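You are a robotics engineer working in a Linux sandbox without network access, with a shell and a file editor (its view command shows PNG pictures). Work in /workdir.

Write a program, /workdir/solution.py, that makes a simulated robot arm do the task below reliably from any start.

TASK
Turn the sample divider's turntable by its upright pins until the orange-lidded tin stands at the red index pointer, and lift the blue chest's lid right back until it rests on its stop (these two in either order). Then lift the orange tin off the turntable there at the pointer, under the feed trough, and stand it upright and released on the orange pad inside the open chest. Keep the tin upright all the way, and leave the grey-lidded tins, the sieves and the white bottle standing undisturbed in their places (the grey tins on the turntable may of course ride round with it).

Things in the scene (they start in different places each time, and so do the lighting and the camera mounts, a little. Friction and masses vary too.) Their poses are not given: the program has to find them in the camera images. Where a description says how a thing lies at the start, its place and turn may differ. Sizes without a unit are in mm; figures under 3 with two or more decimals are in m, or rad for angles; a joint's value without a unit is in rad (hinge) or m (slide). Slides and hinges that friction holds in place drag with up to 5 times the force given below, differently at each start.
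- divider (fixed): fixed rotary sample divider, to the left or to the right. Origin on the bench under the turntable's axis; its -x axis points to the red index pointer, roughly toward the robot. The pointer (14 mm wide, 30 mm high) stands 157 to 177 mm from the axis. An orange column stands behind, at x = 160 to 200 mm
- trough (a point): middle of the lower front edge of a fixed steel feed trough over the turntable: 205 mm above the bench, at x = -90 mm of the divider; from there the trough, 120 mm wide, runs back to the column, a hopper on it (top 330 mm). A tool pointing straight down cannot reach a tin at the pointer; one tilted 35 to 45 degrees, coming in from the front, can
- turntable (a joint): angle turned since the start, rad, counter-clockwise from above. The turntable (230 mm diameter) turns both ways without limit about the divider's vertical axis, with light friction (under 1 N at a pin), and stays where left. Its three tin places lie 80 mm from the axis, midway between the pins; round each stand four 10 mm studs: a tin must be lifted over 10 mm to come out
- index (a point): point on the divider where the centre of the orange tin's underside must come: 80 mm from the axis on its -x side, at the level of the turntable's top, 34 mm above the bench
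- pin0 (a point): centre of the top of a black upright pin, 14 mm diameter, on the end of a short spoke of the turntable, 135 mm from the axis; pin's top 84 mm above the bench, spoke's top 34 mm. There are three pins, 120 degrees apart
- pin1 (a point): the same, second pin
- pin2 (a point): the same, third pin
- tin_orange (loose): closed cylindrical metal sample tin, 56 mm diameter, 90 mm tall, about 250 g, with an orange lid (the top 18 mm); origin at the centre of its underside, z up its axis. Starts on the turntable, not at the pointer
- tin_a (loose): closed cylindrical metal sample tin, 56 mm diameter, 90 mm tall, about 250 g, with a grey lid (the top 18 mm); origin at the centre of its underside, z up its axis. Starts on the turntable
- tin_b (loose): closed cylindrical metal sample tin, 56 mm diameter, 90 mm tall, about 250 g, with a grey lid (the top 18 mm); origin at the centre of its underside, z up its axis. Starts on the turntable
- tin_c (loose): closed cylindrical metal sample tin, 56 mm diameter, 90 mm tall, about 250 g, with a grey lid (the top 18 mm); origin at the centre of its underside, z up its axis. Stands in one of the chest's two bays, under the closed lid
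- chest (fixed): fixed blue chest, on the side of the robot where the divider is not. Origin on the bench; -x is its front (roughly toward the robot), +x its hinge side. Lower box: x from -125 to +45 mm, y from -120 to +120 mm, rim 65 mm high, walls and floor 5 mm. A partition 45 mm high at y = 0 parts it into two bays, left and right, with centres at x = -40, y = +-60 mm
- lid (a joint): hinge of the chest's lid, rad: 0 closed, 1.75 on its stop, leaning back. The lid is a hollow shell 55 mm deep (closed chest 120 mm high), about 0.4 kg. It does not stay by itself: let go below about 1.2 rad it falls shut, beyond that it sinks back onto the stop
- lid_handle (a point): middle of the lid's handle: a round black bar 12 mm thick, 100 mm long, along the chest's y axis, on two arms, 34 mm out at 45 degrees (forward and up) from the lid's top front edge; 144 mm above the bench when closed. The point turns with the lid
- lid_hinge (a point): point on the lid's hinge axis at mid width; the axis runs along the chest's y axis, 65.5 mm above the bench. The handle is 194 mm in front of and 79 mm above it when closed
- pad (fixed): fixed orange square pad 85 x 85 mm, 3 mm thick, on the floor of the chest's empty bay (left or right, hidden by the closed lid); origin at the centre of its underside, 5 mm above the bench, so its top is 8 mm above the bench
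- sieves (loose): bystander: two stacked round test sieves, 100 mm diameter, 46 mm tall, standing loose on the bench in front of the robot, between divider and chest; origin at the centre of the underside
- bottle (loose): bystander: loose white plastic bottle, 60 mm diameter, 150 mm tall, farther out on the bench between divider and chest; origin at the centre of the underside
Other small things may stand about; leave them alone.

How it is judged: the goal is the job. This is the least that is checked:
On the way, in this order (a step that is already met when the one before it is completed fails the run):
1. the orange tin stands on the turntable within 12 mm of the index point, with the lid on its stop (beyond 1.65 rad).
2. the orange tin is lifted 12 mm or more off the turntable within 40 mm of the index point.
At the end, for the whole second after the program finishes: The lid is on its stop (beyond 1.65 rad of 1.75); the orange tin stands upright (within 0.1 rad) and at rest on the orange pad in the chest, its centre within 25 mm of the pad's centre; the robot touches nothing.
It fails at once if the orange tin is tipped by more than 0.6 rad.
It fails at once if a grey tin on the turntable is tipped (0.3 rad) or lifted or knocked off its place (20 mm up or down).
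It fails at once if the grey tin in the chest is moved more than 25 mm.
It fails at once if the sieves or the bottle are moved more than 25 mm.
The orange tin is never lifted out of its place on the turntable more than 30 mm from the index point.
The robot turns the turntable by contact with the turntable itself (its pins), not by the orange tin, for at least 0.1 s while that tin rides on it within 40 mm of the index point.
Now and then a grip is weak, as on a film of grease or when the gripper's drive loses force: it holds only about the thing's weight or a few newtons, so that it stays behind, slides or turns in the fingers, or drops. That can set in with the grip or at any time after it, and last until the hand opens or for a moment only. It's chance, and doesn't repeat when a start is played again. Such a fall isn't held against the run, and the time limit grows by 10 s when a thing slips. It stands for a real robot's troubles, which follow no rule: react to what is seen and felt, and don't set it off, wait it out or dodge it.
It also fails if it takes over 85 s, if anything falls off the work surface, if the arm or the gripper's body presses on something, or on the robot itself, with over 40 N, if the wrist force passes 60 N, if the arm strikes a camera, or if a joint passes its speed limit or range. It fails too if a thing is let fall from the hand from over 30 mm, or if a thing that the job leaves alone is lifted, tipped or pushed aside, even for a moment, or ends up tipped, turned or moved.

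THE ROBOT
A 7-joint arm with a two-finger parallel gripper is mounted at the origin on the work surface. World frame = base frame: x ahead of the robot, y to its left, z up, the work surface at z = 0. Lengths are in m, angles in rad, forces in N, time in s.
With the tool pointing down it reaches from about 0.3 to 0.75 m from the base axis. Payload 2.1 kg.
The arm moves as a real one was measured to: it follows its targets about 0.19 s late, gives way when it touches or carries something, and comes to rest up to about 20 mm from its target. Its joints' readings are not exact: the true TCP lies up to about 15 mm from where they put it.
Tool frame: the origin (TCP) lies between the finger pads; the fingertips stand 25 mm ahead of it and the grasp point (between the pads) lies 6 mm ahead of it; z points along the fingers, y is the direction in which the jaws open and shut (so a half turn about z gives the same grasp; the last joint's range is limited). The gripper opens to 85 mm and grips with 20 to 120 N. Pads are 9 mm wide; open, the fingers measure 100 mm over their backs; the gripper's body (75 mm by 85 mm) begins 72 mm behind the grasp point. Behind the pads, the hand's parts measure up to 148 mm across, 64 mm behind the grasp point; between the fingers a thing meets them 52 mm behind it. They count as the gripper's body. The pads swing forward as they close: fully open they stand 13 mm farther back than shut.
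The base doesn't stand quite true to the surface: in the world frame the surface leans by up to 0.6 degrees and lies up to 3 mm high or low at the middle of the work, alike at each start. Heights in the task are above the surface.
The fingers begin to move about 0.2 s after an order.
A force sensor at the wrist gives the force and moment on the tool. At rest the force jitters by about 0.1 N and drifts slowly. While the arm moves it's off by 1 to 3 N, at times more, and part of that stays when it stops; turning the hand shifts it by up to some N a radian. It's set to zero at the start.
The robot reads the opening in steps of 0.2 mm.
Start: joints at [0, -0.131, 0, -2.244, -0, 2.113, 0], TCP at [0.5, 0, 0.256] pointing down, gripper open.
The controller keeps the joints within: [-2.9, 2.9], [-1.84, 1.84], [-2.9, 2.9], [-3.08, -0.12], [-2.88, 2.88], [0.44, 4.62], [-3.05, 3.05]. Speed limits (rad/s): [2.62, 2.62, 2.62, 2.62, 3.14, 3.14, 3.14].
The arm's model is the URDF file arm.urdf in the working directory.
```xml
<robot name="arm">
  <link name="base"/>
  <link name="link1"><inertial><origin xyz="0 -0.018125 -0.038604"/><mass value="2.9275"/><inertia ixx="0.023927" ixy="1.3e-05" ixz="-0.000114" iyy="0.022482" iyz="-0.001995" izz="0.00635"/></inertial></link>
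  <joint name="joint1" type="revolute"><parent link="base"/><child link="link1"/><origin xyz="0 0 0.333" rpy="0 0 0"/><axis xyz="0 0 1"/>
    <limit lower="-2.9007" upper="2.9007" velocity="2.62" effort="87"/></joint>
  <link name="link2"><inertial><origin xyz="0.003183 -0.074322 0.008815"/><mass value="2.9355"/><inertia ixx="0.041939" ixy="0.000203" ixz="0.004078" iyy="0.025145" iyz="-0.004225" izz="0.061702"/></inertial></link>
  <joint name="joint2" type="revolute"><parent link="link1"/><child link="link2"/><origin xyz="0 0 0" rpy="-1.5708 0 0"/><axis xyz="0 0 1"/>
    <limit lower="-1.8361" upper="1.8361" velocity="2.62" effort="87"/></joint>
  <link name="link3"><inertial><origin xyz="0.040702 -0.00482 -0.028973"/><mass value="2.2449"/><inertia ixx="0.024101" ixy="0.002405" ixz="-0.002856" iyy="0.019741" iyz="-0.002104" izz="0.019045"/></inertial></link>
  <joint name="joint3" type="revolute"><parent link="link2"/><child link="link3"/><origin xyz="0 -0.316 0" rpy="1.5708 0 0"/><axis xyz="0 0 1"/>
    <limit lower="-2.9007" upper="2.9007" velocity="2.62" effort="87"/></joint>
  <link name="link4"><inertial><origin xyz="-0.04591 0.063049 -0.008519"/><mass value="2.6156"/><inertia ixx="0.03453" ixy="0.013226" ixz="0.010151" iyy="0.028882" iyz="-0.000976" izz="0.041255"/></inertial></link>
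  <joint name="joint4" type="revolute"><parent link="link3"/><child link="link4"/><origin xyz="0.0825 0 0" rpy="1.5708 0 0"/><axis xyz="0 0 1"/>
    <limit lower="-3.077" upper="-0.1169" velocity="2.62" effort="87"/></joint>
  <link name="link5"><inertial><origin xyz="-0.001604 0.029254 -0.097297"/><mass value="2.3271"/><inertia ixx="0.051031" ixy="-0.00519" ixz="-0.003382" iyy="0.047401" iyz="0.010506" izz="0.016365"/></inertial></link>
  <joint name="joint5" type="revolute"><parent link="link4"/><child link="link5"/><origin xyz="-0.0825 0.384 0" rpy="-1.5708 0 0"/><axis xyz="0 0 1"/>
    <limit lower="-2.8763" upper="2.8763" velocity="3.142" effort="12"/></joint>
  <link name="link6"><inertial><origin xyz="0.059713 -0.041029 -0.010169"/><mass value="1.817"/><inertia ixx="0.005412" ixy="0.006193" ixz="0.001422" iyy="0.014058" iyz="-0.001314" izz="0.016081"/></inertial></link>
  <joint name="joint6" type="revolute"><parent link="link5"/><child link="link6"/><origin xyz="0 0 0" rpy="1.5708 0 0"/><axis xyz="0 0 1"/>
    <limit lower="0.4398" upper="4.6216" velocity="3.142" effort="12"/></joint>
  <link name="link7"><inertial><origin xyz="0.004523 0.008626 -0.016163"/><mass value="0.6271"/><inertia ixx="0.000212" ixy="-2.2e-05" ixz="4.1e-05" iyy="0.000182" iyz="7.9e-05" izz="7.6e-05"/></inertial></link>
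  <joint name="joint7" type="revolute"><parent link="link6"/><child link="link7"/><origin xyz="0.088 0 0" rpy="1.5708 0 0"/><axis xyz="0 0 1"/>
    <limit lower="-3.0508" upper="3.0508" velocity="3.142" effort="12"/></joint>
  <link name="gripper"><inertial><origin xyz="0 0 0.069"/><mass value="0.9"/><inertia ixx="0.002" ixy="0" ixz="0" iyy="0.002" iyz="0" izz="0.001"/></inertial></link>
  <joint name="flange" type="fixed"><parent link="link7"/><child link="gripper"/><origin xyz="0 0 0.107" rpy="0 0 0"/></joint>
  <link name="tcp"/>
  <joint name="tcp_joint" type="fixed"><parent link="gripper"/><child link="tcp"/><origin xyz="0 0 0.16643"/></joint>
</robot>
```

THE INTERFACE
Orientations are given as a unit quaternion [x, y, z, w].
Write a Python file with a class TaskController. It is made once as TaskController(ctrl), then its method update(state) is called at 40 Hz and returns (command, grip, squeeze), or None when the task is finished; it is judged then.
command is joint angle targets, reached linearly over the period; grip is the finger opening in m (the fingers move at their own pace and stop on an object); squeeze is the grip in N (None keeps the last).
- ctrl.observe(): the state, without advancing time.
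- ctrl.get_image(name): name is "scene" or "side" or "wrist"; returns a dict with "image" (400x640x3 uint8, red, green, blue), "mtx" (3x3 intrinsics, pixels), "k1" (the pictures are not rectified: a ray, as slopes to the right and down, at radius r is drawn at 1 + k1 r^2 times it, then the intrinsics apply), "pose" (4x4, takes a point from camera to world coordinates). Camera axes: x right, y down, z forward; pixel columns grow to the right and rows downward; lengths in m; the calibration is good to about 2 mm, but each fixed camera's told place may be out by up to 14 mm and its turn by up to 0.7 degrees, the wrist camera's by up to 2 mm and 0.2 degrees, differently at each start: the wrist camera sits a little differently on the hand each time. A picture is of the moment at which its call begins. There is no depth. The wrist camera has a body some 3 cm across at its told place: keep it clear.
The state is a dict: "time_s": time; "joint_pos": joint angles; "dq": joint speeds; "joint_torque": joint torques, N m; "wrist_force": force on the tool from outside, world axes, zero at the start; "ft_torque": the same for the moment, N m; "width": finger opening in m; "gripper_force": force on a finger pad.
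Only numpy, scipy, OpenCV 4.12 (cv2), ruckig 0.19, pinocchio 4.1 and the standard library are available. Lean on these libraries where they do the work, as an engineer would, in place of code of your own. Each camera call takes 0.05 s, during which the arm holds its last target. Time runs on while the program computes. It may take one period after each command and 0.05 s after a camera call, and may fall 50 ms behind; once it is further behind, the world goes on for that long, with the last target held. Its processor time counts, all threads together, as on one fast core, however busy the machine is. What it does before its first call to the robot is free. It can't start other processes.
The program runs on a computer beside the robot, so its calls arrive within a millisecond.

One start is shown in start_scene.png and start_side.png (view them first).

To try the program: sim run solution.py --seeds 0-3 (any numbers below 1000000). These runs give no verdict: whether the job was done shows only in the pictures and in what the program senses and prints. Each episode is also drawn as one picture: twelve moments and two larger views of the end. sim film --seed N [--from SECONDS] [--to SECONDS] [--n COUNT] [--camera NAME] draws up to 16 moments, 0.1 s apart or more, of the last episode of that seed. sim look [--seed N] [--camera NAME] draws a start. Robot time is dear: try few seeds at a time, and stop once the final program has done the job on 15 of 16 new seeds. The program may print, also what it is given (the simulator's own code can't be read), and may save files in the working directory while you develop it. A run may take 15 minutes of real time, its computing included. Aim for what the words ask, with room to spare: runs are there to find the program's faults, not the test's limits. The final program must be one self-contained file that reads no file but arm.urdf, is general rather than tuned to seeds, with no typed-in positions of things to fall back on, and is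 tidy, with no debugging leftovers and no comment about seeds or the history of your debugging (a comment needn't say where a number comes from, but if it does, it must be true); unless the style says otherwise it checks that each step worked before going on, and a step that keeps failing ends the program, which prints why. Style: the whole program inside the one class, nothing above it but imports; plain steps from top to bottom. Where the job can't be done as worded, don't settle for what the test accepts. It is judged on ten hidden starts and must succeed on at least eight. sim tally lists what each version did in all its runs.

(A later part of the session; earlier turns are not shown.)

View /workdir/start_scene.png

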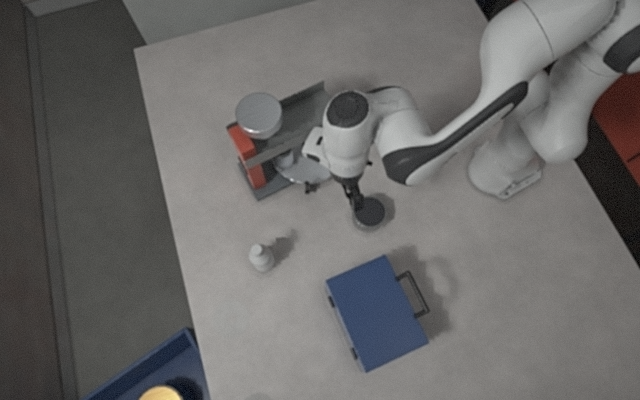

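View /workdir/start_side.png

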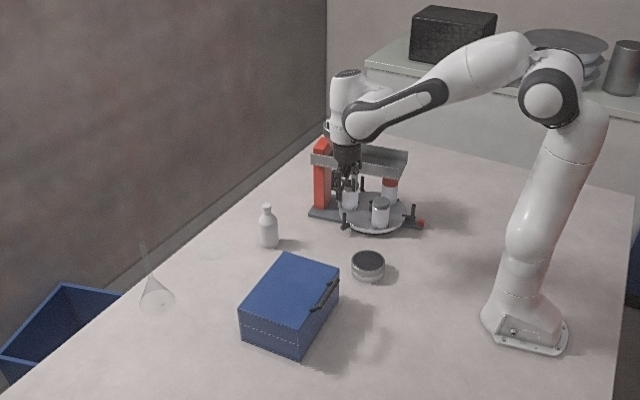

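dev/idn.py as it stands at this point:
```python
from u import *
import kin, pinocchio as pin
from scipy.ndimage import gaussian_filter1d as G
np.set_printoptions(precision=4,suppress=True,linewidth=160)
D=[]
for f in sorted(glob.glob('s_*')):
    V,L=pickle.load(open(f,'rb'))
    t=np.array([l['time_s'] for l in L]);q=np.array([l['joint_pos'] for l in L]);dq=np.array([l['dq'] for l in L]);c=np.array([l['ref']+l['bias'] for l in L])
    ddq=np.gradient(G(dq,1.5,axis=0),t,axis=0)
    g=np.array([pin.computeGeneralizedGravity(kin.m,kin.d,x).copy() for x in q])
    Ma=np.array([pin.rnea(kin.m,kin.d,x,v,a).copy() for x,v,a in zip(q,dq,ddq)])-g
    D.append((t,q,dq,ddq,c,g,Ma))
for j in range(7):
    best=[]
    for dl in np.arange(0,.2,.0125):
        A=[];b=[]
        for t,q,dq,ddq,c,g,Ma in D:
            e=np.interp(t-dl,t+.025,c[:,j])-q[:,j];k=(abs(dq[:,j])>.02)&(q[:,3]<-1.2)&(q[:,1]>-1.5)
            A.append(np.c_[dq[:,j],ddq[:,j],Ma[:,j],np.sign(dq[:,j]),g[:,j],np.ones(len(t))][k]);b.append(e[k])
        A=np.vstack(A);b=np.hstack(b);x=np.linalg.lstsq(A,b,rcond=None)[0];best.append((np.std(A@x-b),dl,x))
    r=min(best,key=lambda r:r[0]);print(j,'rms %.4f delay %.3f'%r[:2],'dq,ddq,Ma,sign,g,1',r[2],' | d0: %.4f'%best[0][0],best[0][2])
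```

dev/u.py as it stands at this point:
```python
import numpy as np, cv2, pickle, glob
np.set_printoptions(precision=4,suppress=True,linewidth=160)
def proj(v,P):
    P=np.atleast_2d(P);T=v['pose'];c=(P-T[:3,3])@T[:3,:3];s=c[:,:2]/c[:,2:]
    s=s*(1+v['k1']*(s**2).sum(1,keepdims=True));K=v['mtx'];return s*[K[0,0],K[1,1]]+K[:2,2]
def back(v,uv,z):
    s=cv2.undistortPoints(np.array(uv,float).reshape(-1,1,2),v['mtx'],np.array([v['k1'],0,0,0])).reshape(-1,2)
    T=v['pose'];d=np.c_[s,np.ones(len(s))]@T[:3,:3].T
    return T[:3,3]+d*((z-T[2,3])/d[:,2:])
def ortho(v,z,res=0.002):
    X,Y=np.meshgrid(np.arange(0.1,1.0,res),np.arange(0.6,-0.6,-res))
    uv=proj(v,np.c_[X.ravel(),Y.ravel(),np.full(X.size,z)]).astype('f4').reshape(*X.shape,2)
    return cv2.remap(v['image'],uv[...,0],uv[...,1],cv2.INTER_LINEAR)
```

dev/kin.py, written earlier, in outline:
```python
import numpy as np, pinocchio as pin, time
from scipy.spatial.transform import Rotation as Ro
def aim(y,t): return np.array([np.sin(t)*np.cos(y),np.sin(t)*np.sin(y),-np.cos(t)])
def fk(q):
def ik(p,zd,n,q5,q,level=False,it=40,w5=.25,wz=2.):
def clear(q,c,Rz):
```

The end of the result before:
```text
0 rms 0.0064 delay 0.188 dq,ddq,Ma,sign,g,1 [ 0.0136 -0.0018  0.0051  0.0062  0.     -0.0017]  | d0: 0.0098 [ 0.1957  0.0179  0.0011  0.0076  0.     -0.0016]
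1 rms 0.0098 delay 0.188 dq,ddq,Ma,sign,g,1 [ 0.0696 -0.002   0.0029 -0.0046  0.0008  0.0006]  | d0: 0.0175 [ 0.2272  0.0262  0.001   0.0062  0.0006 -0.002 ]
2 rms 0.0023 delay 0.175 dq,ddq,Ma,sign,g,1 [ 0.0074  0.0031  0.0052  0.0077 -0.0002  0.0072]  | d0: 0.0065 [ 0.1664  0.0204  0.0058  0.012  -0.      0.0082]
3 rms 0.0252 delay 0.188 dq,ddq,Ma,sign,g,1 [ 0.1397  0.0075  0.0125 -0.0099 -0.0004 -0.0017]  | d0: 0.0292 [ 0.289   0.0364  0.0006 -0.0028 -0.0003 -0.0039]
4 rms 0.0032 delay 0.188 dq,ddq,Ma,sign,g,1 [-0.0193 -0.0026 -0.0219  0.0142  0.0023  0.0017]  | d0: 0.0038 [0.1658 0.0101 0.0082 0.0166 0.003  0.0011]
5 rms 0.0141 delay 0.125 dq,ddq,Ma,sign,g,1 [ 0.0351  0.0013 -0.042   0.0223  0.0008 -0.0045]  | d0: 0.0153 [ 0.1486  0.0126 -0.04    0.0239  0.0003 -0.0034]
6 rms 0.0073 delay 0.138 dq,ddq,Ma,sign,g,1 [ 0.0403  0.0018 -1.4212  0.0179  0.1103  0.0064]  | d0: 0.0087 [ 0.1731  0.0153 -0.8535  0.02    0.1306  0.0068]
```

```bash
cd /workdir/dev; cat >> idn.py <<'E'
print()
img=np.full((7*200,1800,3),255,'u1')
for ep,(t,q,dq,ddq,c,g,Ma) in enumerate(D):
  for j in range(7):
    e=np.interp(t-.16,t+.025,c[:,j])-q[:,j]
    X=(ep*900+t*39).astype(int);y0=j*200+100
    cv2.line(img,(0,y0),(1800,y0),(200,200,200))
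    cv2.polylines(img,[np.c_[X,y0-np.clip(e*1500,-99,99)].astype('i4')],0,(0,0,255))
    cv2.polylines(img,[np.c_[X,y0-dq[:,j]*60].astype('i4')],0,(255,0,0))
cv2.imwrite('m.png',img)
E
python3 idn.py >/dev/null
```

View /workdir/dev/m.png

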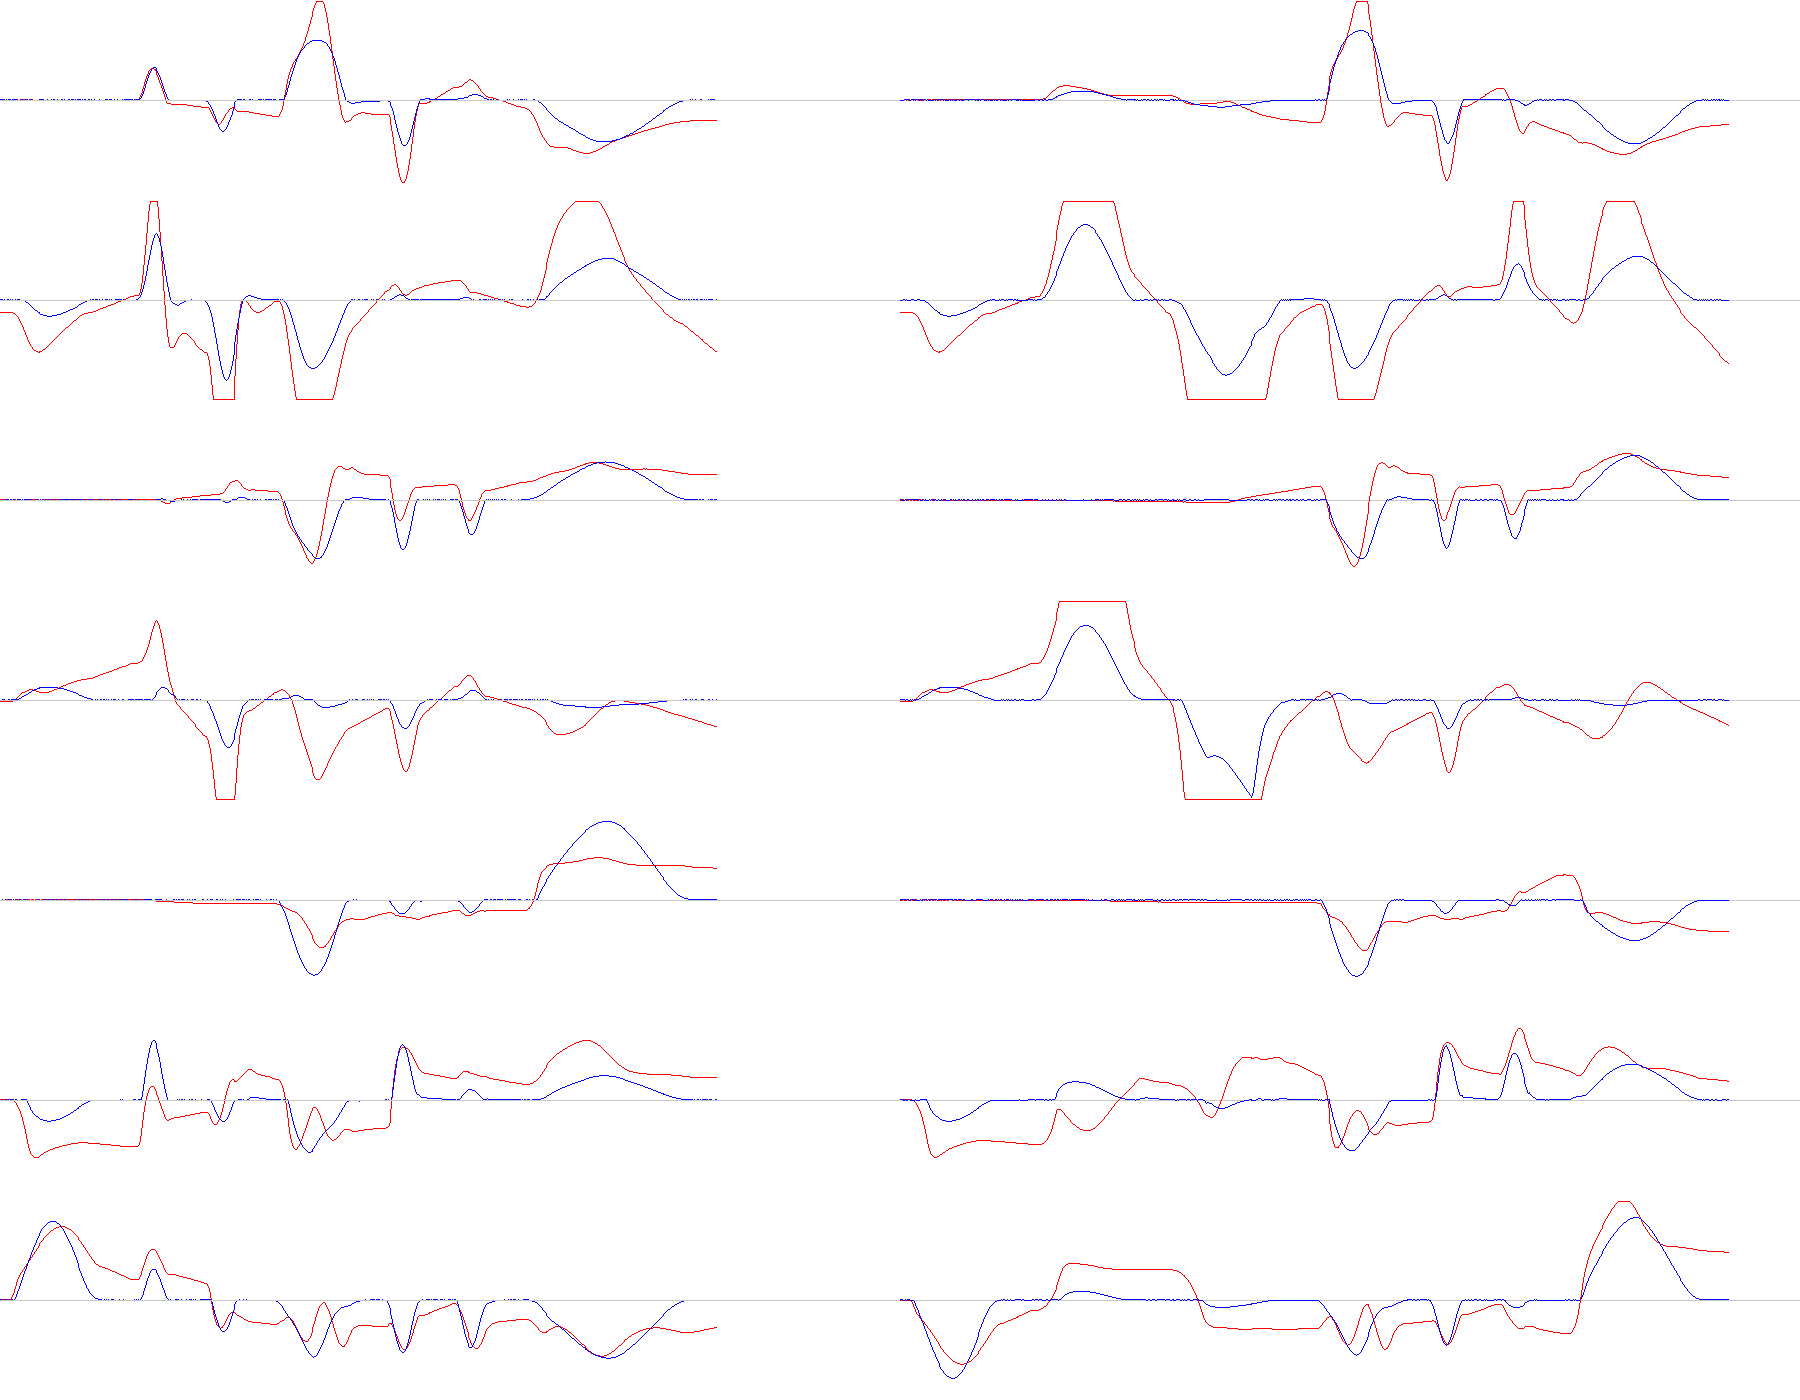

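```bash
cd /workdir/dev; cat > idn.py <<'E'
from u import *
import kin, pinocchio as pin,sys
from scipy.ndimage import gaussian_filter1d as G
from scipy.optimize import least_squares
np.set_printoptions(precision=3,suppress=True,linewidth=160)
D=[]
for f in sorted(glob.glob('s_*')):
    V,L=pickle.load(open(f,'rb'))
    t=np.array([l['time_s'] for l in L]);q=np.array([l['joint_pos'] for l in L]);dq=np.array([l['dq'] for l in L]);c=np.array([l['ref']+l['bias'] for l in L]);tau=np.array([l['joint_torque'] for l in L])
    ddq=np.gradient(G(dq,1.,axis=0),t,axis=0)
    g=np.array([pin.computeGeneralizedGravity(kin.m,kin.d,x).copy() for x in q])
    Ma=np.array([pin.rnea(kin.m,kin.d,x,v,a).copy() for x,v,a in zip(q,dq,ddq)])-g
    J=np.array([pin.computeFrameJacobian(kin.m,kin.d,x,kin.m.getFrameId('gripper'),pin.LOCAL_WORLD_ALIGNED).copy() for x in q])
    D.append((t,q,dq,ddq,c,g,Ma,J,tau))
    print('tau-g-Ma',np.std(tau-g-Ma,0),np.std(Ma,0),[np.polyfit(np.sign(dq[:,j])*(abs(dq[:,j])>.02),(tau-g-Ma)[:,j],1)[0].round(2) for j in range(7)])
def res(x):
    Kq,Dq,fr,ge,(kx,kr,dx,dr,dl)=x[:7],x[7:14],x[14:21],x[21:28],x[28:]
    R=[]
    for t,q,dq,ddq,c,g,Ma,J,tau in D:
        e=np.stack([np.interp(t-dl,t+.025,c[:,j]) for j in range(7)],1)-q
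        w=np.einsum('nij,nj->ni',J,e)*np.repeat([kx,kr],3)-np.einsum('nij,nj->ni',J,dq)*np.repeat([dx,dr],3)
        r=Kq*e-Dq*dq+np.einsum('nij,ni->nj',J,w)-Ma-fr*np.sign(dq)-ge*g
        k=(abs(dq)>.02)&(q[:,3:4]<-1.4)&(q[:,1:2]>-1.4)
        R.append(np.where(k,r,0))
    return np.vstack(R)
x0=np.r_[40,30,50,25,35,25,10,4,6,5,5,3,2,1,np.ones(7)*.5,np.zeros(7),750,15,37,2,.05]
s=least_squares(lambda x:np.r_[res(x).ravel(),(x[0]-40)*10,(x[:7]-x0[:7])*.3],x0,loss='soft_l1',f_scale=.1,x_scale=np.abs(x0)+.01)
x=s.x;print(x[:7],x[7:14],x[14:21],x[21:28],x[28:],sep='\n');r=res(x);print(np.sqrt((r**2).sum(0)/(r!=0).sum(0)))
E
python3 idn.py
```

```text
tau-g-Ma [0.685 1.28  0.774 1.007 0.558 0.713 0.379] [0.808 1.93  0.999 0.929 0.053 0.101 0.002] [np.float64(0.85), np.float64(1.09), np.float64(0.74), np.float64(0.99), np.float64(0.74), np.float64(0.77), np.float64(0.42)]
tau-g-Ma [0.802 1.578 0.719 1.136 0.398 0.705 0.416] [0.627 1.513 0.789 0.977 0.05  0.138 0.001] [np.float64(0.89), np.float64(1.36), np.float64(0.73), np.float64(0.97), np.float64(0.58), np.float64(0.73), np.float64(0.45)]
[39.998 32.389 50.798  2.567 13.293  9.495  1.005]
[5.181 6.594 5.398 1.401 1.342 1.039 0.061]
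[0.645 0.362 0.706 0.333 0.288 0.247 0.062]
[0.    0.057 0.06  0.026 0.083 0.028 0.48 ]
[244.32    2.706  27.32    0.423   0.053]
[0.378 1.595 0.307 1.296 0.046 0.322 0.016]
```

```bash
cd /workdir/dev; sed -i '/^def res/,$d' idn.py; cat >> idn.py <<'E'
from scipy.signal import lfilter
def res(x):
    Kq,Dq,fr,ge,(kx,kr,dx,dr,dl,tc)=x[:7],x[7:14],x[14:21],x[21:28],x[28:]
    R=[]
    for t,q,dq,ddq,c,g,Ma,J,tau in D:
        tt=np.arange(0,t[-1],.005);cc=np.stack([np.interp(tt-dl,t+.025,c[:,j]) for j in range(7)],1)
        a=np.exp(-.005/abs(tc));cc=lfilter([1-a],[1,-a],cc-cc[0],axis=0)+cc[0]
        e=np.stack([np.interp(t,tt,cc[:,j]) for j in range(7)],1)-q
        w=np.einsum('nij,nj->ni',J,e)*np.repeat([kx,kr],3)-np.einsum('nij,nj->ni',J,dq)*np.repeat([dx,dr],3)
        r=Kq*e-Dq*dq+np.einsum('nij,ni->nj',J,w)-(tau-g)-ge*g-fr
        k=(q[:,3:4]<-1.4)&(q[:,1:2]>-1.4)
        R.append(np.where(k,r,0))
    return np.vstack(R)
x0=np.r_[40,30,50,25,35,25,10,4,6,5,5,3,2,1,np.zeros(7),np.zeros(7),750,15,37,2,.02,.02]
s=least_squares(lambda x:res(x).ravel(),x0,loss='soft_l1',f_scale=.1,x_scale=np.abs(x0)+.01)
x=s.x;print(x[:7],x[7:14],x[14:21],x[21:28],x[28:],sep='\n');r=res(x);print(np.sqrt((r**2).sum(0)/(r!=0).sum(0)))
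t,q,dq,ddq,c,g,Ma,J,tau=D[0]
img=np.full((7*200,1800,3),255,'u1')
for j in range(7):
    X=(t*95).astype(int);y0=j*200+100
    cv2.line(img,(0,y0),(1800,y0),(200,200,200))
    cv2.polylines(img,[np.c_[X,y0-(tau-g-Ma)[:,j]*30].astype('i4')],0,(0,0,255))
    cv2.polylines(img,[np.c_[X,y0-r[:len(t),j]*30].astype('i4')],0,(0,155,0))
    cv2.polylines(img,[np.c_[X,y0-dq[:,j]*60].astype('i4')],0,(255,0,0))
cv2.imwrite('m.png',img)
E
python3 idn.py
```

View /workdir/dev/m.png

```text
tau-g-Ma [0.685 1.28  0.774 1.007 0.558 0.713 0.379] [0.808 1.93  0.999 0.929 0.053 0.101 0.002] [np.float64(0.85), np.float64(1.09), np.float64(0.74), np.float64(0.99), np.float64(0.74), np.float64(0.77), np.float64(0.42)]
tau-g-Ma [0.802 1.578 0.719 1.136 0.398 0.705 0.416] [0.627 1.513 0.789 0.977 0.05  0.138 0.001] [np.float64(0.89), np.float64(1.36), np.float64(0.73), np.float64(0.97), np.float64(0.58), np.float64(0.73), np.float64(0.45)]
[40.961 29.601 46.574 24.222 34.572 25.458 10.276]
[4.496 6.686 4.899 5.054 3.181 2.094 0.955]
[-0.118  0.076 -0.196  0.367 -0.029 -0.042  0.079]
[ 0.    -0.001  0.011 -0.014  0.001  0.031  0.462]
[374.093  13.37   33.667   1.811   0.061  -0.   ]
[0.081 2.225 0.051 2.284 0.028 0.618 0.027]
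```

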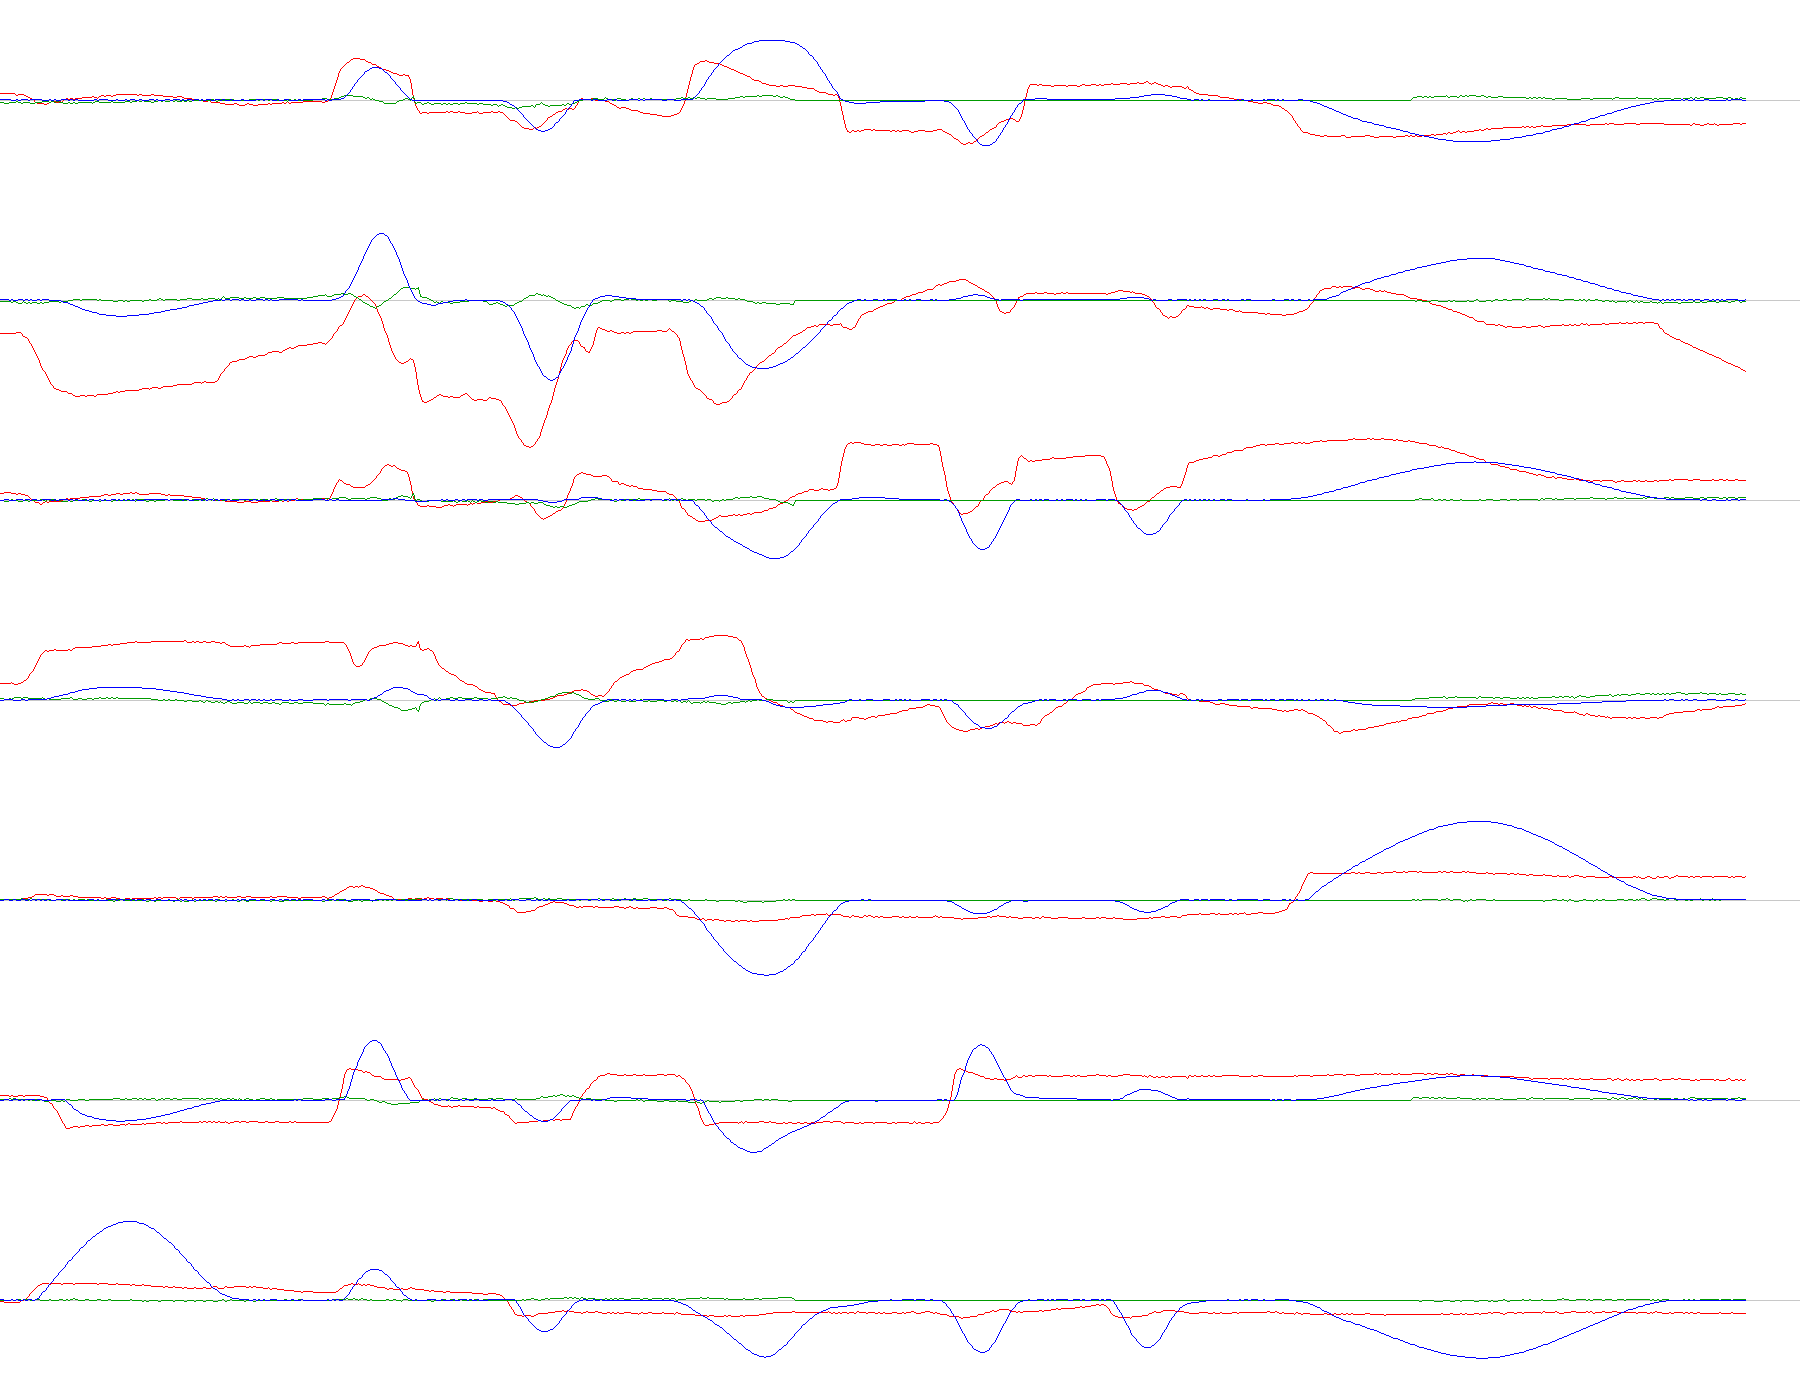

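```bash
cd /workdir/dev; cat > plant.py <<'E'
import numpy as np, pinocchio as pin
from collections import deque
m=pin.buildModelFromUrdf('/workdir/arm.urdf');d=m.createData();G=m.getFrameId('gripper')
Kq=np.array([40,30,50,25,35,25,10.]);Dq=np.array([4,6,5,5,3,2,1.]);Kx=np.repeat([400,15.],3);Dx=np.repeat([37,2.],3)
FR=np.array([.85,1.1,.75,1.,.7,.75,.42])
class Plant:
    def __init__(s,q,fs=1.,delay=.06,arm=.15):
        s.q=q.copy();s.v=np.zeros(7);s.c=q.copy();s.buf=deque([q.copy()]*int(delay/.005+1),maxlen=int(delay/.005+1));s.fr=FR*fs;s.arm=arm;s.t=0
    def step(s,c):
        for i in range(5):
            s.buf.append(s.c+(c-s.c)*(i+1)/5);h=.005
            J=pin.computeFrameJacobian(m,d,s.q,G,pin.LOCAL_WORLD_ALIGNED);K=np.diag(Kq)+J.T*Kx@J;D=np.diag(Dq)+J.T*Dx@J
            g=pin.computeGeneralizedGravity(m,d,s.q).copy();nl=pin.nonLinearEffects(m,d,s.q,s.v)-g
            M=pin.crba(m,d,s.q);M=np.triu(M)+np.triu(M,1).T+np.eye(7)*s.arm
            A=M+h*D;b=M@s.v+h*(K@(s.buf[0]-s.q)-nl-.045*g);v=s.v.copy()
            for it in range(8):
                for j in range(7):
                    r=b[j]-A[j]@v+A[j,j]*v[j];v[j]=np.sign(r)*max(0,abs(r)-h*s.fr[j])/A[j,j]
            s.v=v;s.q=s.q+h*v
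        s.c=c.copy();s.t+=.025
E
cat > tune.py <<'E'
from plant import *
import kin
def run(kp,ki,kd,ff,e0,fs=1,delay=.06,arm=.15,verbose=False):
    q0=kin.q0.copy();P=Plant(q0,fs,delay,arm);past=deque([q0]*5,maxlen=5);I=np.zeros(7)
    qs=[np.array([.9,.36,0,-2.69,1.21,3.89,-.12]),np.array([.95,.2,0,-2.72,1.4,3.89,-.3]),np.array([.93,.21,0,-2.71,1.38,3.89,-.3]),np.array([-.3,.2,0,-2.,0,2.4,1])]
    out=[];a=q0
    for b,T in zip(qs,(2.2,1.2,.6,2.2)):
        n=int(T/.025);E=[]
        for i in range(1,n+41):
            u=min(1,i/n);ref=a+(b-a)*u**3*(10-15*u+6*u*u);past.append(ref)
            v=(past[-1]-past[-2])/.025;acc=(past[-1]-2*past[-2]+past[-3])/.025**2
            e=past[0]-P.q;ev=(past[1]-past[0])/.025-P.v
            J=pin.computeFrameJacobian(m,d,ref,G,pin.LOCAL_WORLD_ALIGNED);K=np.diag(Kq)+J.T*Kx@J;D=np.diag(Dq)+J.T*Dx@J
            I+=ki*.025*K@e
            g=pin.computeGeneralizedGravity(m,d,ref).copy()
            tau=pin.rnea(m,d,ref,v,acc)-g+.1*acc+D@v+ff*FR*np.tanh(v/.02+e/e0)+I
            E.append(np.linalg.norm(kin.fk(past[0])[0]-kin.fk(P.q)[0])*1000)
            P.step(ref+kp*e+kd*ev+np.linalg.solve(K,tau))
        E=np.array(E);out.append([E[:n].max(),E[n+3],E[n+12],E[n+24:].max()]);a=b
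    return np.array(out)
for p in [(0,1.5,0,0,1),(0,2,0,.8,.004),(.5,2,0,.8,.004),(1,3,0,.8,.004),(1,3,.08,.8,.004),(1,3,.08,.8,.002),(1,3,.08,.7,.008),(1.5,4,.15,.7,.004),(1,1.5,.1,.8,.003),(.6,1.5,.05,.8,.003)]:
    print(p)
    for k in (dict(),dict(fs=.7,delay=.08,arm=.3),dict(fs=1.4)): print('    ',run(*p,**k).round(1).ravel())
E
python3 tune.py
cat > clr.py <<'E'
from kin import *
def hand(q,half=.066):
    p,R=fk(q);a=np.linspace(0,6.28,16);P=[]
    for s,r in [(.075,.042),(.1,.042),(.13,.04),(.16,.04),(.19,.045),(.22,.045)]: P+=list(np.c_[r*np.cos(a),r*np.sin(a),-s+0*a])
    for y in np.linspace(-half,half,9):
        for x in(-.016,.016): P+=[(x,y,-.05),(x,y,-.075),(x,y*.6,-.02)]
    P+=[(-.069+i*.018,-.01+j*.018,-.152+k*.018) for i in(-1,1) for j in(-1,1) for k in(-1,1)]
    P+=[(.09,y,z) for y in(-.04,.04) for z in(-.2,-.25)]
    return p+np.array(P)@R.T
def cl(q,c,Rz,tins):
    L=(hand(q)-c)@Rz;tr=np.linalg.norm(np.maximum(0,np.maximum([-.09,-.06,.205]-L,L-[.16,.06,.25])),axis=1).min()
    ti=min(np.hypot(np.maximum(0,np.hypot(L[:,0]+.08*np.cos(a),L[:,1]+.08*np.sin(a))-.028),np.maximum(0,L[:,2]-.124)).min() for a in tins)
    return tr*1000,ti*1000
if __name__=='__main__':
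 for q5,w5,t,k in [(0,1,.45,.7),(0,.5,.45,.7),(0,.5,.4,1),(0,.3,.4,1),(-1,2,.45,.7),(1.4,2,.45,.7),(1.4,1,.45,1)]:
  print(q5,w5,t,k)
  for x,y,yaw in [(.52,.15,-.25),(.52,.15,.25),(.52,.34,-.25),(.62,.34,-.25),(.62,.15,0.2)]:
    c=np.array([x,y,0]);Rz=Ro.from_euler('z',yaw).as_matrix();o=[];Q=[]
    q=np.array([.6,0.3,0,-2.3,q5,3.,-q5])
    for a in range(-70,91,10):
        a=np.radians(a);p=c+Rz@[-.135*np.cos(a),-.135*np.sin(a),.072]
        q,i=ik(p,aim(yaw+k*a,t),UP,q5,q,w5=w5);o.append(cl(q,c,Rz,[a-1.047,a+1.047]));Q.append(q)
    o=np.array(o).astype(int);print('  ',o[::2,0],o[::2,1],abs(np.diff(Q,axis=0)).max().round(2),np.array(Q)[::4,4])
E
python3 clr.py
```

```text
(0, 1.5, 0, 0, 1)
     [5.2 4.7 3.3 1.5 6.3 2.2 2.  2.5 6.8 7.1 6.4 5.1 7.6 7.9 5.5 2.3]
     [8.3 1.4 1.3 0.8 6.4 2.6 2.6 2.6 5.7 5.1 3.6 3.3 3.7 2.9 3.  2.3]
     [7.5 4.7 3.3 1.5 8.9 2.8 2.8 3.5 6.7 7.1 7.3 6.6 7.4 7.7 5.4 2.2]
(0, 2, 0, 0.8, 0.004)
     [6.6 4.2 2.8 1.8 2.9 0.8 0.8 0.8 3.9 3.6 2.4 1.5 7.7 7.7 4.6 1.9]
     [4.7 1.6 1.6 1.4 2.8 1.1 2.1 1.5 1.5 0.8 0.9 0.7 3.4 2.4 2.4 2. ]
     [5.9 4.2 2.8 1.8 5.6 1.1 1.1 1.1 6.2 6.2 4.2 3.4 8.2 8.1 4.7 2.1]
(0.5, 2, 0, 0.8, 0.004)
     [4.9 2.8 2.3 1.7 2.2 1.1 1.1 1.1 3.  2.4 2.  1.6 5.  5.  3.2 2.5]
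     [3.7 1.  1.  1.  2.2 0.9 0.9 0.9 1.8 0.6 0.5 0.4 2.4 1.4 1.3 1.2]
     [4.3 2.8 2.4 1.7 4.6 1.2 1.2 0.9 5.3 4.4 3.4 2.7 5.3 5.3 3.9 2.7]
(1, 3, 0, 0.8, 0.004)
     [4.  2.  1.9 1.2 2.3 1.4 0.9 0.6 3.1 2.3 1.  1.  4.2 2.5 2.3 2. ]
     [3.1 1.2 1.2 0.8 2.5 0.9 0.6 0.6 1.9 1.3 1.9 0.6 2.9 3.2 0.7 0.9]
     [3.7 2.1 1.9 1.2 4.5 2.3 1.3 0.8 4.6 3.4 3.3 1.7 4.2 2.6 2.4 2. ]
(1, 3, 0.08, 0.8, 0.004)
     [3.4 2.1 1.7 1.3 1.7 0.9 0.9 0.8 2.4 2.4 1.8 1.5 3.7 3.6 2.1 1.7]
     [2.3 0.9 0.9 0.9 1.3 0.2 0.2 0.3 1.5 0.8 0.7 0.6 2.6 1.3 1.2 0.8]
     [2.8 2.2 1.7 1.3 3.4 1.1 1.  0.8 4.2 3.5 3.2 2.5 3.9 3.8 2.2 1.9]
(1, 3, 0.08, 0.8, 0.002)
     [3.4 2.1 1.3 1.1 1.6 0.9 0.6 0.6 2.2 2.  1.3 1.  3.7 3.4 1.7 1.6]
     [2.2 0.8 0.8 0.8 1.3 0.3 0.4 0.4 1.3 0.6 1.1 0.4 2.  1.2 0.9 0.8]
     [2.8 2.1 1.2 1.1 3.3 1.1 0.7 0.6 4.  3.5 3.  2.4 3.8 3.5 1.8 1.6]
(1, 3, 0.08, 0.7, 0.008)
     [3.1 2.3 2.1 1.5 2.2 0.9 0.9 0.9 2.7 2.8 2.4 2.2 3.9 3.7 2.5 1.8]
     [2.6 1.  1.  1.  1.9 0.1 0.1 0.2 1.1 0.9 0.9 0.8 2.7 1.4 1.3 0.8]
     [2.6 2.3 2.1 1.4 3.9 1.1 1.1 0.9 4.4 3.7 3.5 3.  4.2 4.2 3.2 2.2]
(1.5, 4, 0.15, 0.7, 0.004)
     [ 10.4   4.1   8.4  23.7 135.8 135.8 182.6 729.8 992.9   nan   nan   nan   nan   nan   nan   nan]
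     [  3.1   2.3   1.6   8.3  46.3  47.   44.8 157.  329.6 288.2 254.  821.9   nan   nan   nan   nan]
     [  13.5    9.2   12.6   22.5  126.4  111.7   71.   430.4  788.2  334.2  693.7 1246.2    nan    nan    nan    nan]
(1, 1.5, 0.1, 0.8, 0.003)
     [4.1 2.  1.7 1.6 1.3 1.1 1.1 1.1 1.9 1.9 1.7 1.5 4.  3.6 2.6 2.4]
     [2.4 0.6 0.6 0.6 1.3 0.8 0.6 0.6 1.2 0.6 0.7 0.7 2.2 1.  0.9 0.8]
     [3.3 2.2 1.9 1.7 2.8 1.6 1.4 1.2 3.5 3.5 3.3 2.8 4.1 4.  3.  2.7]
(0.6, 1.5, 0.05, 0.8, 0.003)
     [4.5 2.6 2.1 1.8 1.5 1.1 1.1 1.1 2.2 2.3 1.9 1.7 4.6 4.6 3.3 2.8]
     [3.  0.8 0.8 0.8 1.8 0.8 0.6 0.6 1.  0.9 0.6 0.6 1.7 1.  1.1 1. ]
     [3.7 2.7 2.2 1.9 3.4 1.7 1.4 1.2 4.4 4.  3.5 3.1 4.8 4.9 3.7 3.1]
0 1 0.45 0.7
   [54 39 20 28 35 21 29 45 42] [58 62 59 26 38 60 38 24 25] 0.9 [-0.34 -0.44 -0.08  0.03  0.24]
   [40 14 33 38 37 31 13 38 57] [52 24 28 48 53 30 23 47 50] 0.84 [-0.42 -0.01  0.03  0.19  0.39]
   [58 42 33 38 29 36 48 57 59] [54 60 63 58 46 47 63 42 24] 0.66 [-0.23 -0.35 -0.31  0.03 -0.  ]
   [57 58 48 35  4  0  0  0  0] [51 58 29 12  2  0  0  0  2] 0.14 [-0.19 -0.21 -0.17 -0.08 -0.02]
   [44 21 36 53 54 38 19 42 58] [47 32 31 56 60 36 27 42 45] 0.52 [-0.34 -0.03 -0.01  0.22  0.32]
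0 0.5 0.45 0.7
   [59 43 35 41 36 22 30 52 60] [53 59 63 60 42 56 41 27 23] 1.02 [-0.5  -0.71 -0.31  0.19 -0.51]
   [54 38 24 38 38 31 36 53 69] [54 58 36 54 58 31 56 53 47] 1.03 [-0.69 -0.48  0.23  0.75  0.61]
   [60 44 38 48 44 27 48 58 59] [52 58 62 63 59 59 63 43 24] 0.83 [-0.36 -0.54 -0.71  0.1  -0.01]
   [59 44 38 48 44 34 46 56 57] [51 58 61 64 62 59 60 39 31] 0.55 [-0.33 -0.49 -0.59  0.    0.4 ]
   [54 38 29 54 54 39 36 53 68] [51 54 43 58 60 36 51 50 45] 1.05 [-0.6  -0.49 -0.05  0.64  0.53]
0 0.5 0.4 1
   [62 44 33 39 35 21 30 47 66] [62 61 59 59 41 61 42 59 59] 0.88 [-0.35 -0.6  -0.25  0.26  0.61]
   [60 40 22 38 37 21 40 59 74] [60 59 60 54 58 53 59 60 62] 0.99 [-0.53 -0.62  0.2   0.67  0.42]
   [63 44 35 43 40 33 44 44 61] [63 63 62 60 61 45 63 46 60] 0.8 [-0.24 -0.45 -0.6  -0.01  0.61]
   [50 55 46 33  0  0  0  0  0] [54 52 28 11  3  0  0  0  2] 0.16 [-0.24 -0.3  -0.22 -0.07  0.01]
   [59 40 26 48 49 25 40 58 75] [61 60 60 54 59 56 60 61 62] 0.74 [-0.47 -0.55 -0.    0.59  0.38]
0 0.3 0.4 1
   [63 44 35 44 40 33 46 66 85] [64 63 62 61 60 61 59 48 61] 0.79 [-0.38 -0.68 -0.78 -0.98 -2.31]
   [62 43 32 41 49 44 50 69 83] [63 62 61 59 62 51 59 62 62] 0.79 [-0.59 -0.89 -1.02 -2.03 -2.53]
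   [63 45 36 47 45 30 44 50 72] [64 64 63 63 62 58 63 61 62] 1.11 [-0.27 -0.5  -0.78 -0.02  0.76]
   [50 45 36 47 45 34 43 55 75] [53 64 63 63 63 59 61 62 63] 0.53 [-0.28 -0.48 -0.66  0.14  0.63]
   [62 43 33 45 49 32 43 61 78] [63 63 63 54 59 63 62 63 64] 0.82 [-0.53 -0.77  0.    0.7   0.42]
-1 2 0.45 0.7
   [62 47 44 50 44 33 44 61 71] [38 48 59 64 60 61 58 41 25] 0.31 [-0.89 -0.98 -1.02 -1.   -1.03]
   [63 43 33 44 49 45 44 45 43] [47 58 60 59 63 56 35 22  8] 0.31 [-0.98 -1.02 -1.03 -1.03 -1.05]
   [65 49 50 59 53 35 41 61 78] [42 46 55 62 63 58 56 50 35] 0.25 [-0.86 -0.92 -1.   -1.01 -1.01]
   [70 68 62 51 23  0  0  0  0] [51 65 42 19  0  0  0  0  0] 0.11 [-0.9  -0.9  -0.88 -0.83 -0.81]
   [65 46 37 48 54 48 46 46 41] [47 56 60 61 64 54 35 22  7] 0.23 [-0.96 -1.01 -1.   -1.02 -1.01]
1.4 2 0.45 0.7
   [29 40 53 63 57 37 40 60 79] [ 9 22 34 54 66 58 54 50 39] 0.29 [1.51 1.46 1.41 1.41 1.38]
   [54 47 45 51 47 39 47 63 74] [25 40 58 64 62 61 53 38 26] 0.29 [1.46 1.41 1.41 1.38 1.29]
   [43 50 58 65 61 47 45 58 77] [21 32 25 38 58 66 57 49 43] 0.69 [1.67 1.53 1.43 1.4  1.39]
   [36 52 65 71 65 51 50 67 86] [ 5 29 56 42 59 68 59 52 43] 0.9 [1.59 1.62 1.43 1.4  1.37]
   [55 50 50 56 52 43 50 66 77] [24 39 57 64 63 60 52 39 29] 0.21 [1.46 1.41 1.4  1.37 1.27]
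1.4 1 0.45 1
   [66 56 55 64 56 35 47 75 90] [47 59 45 58 65 63 63 63 59] 0.4 [2.15 1.75 1.41 1.43 1.13]
   [78 52 47 52 47 41 52 75 89] [54 49 61 64 63 65 61 58 56] 0.4 [2.   1.47 1.43 1.24 0.85]
   [40 42 36 25  6  0  0  3 37] [41 31 20  0  0  0  0  0  0] 0.11 [0.58 0.52 0.55 0.66 0.91]
   [ 4 10 19 14  0  0  0 18 56] [60 35 22  2  0  0  0  0 13] 0.15 [0.6  0.53 0.58 0.79 0.93]
   [83 57 52 57 53 44 55 79 91] [62 52 60 65 65 65 62 59 60] 0.49 [2.01 1.48 1.41 1.21 0.87]
```

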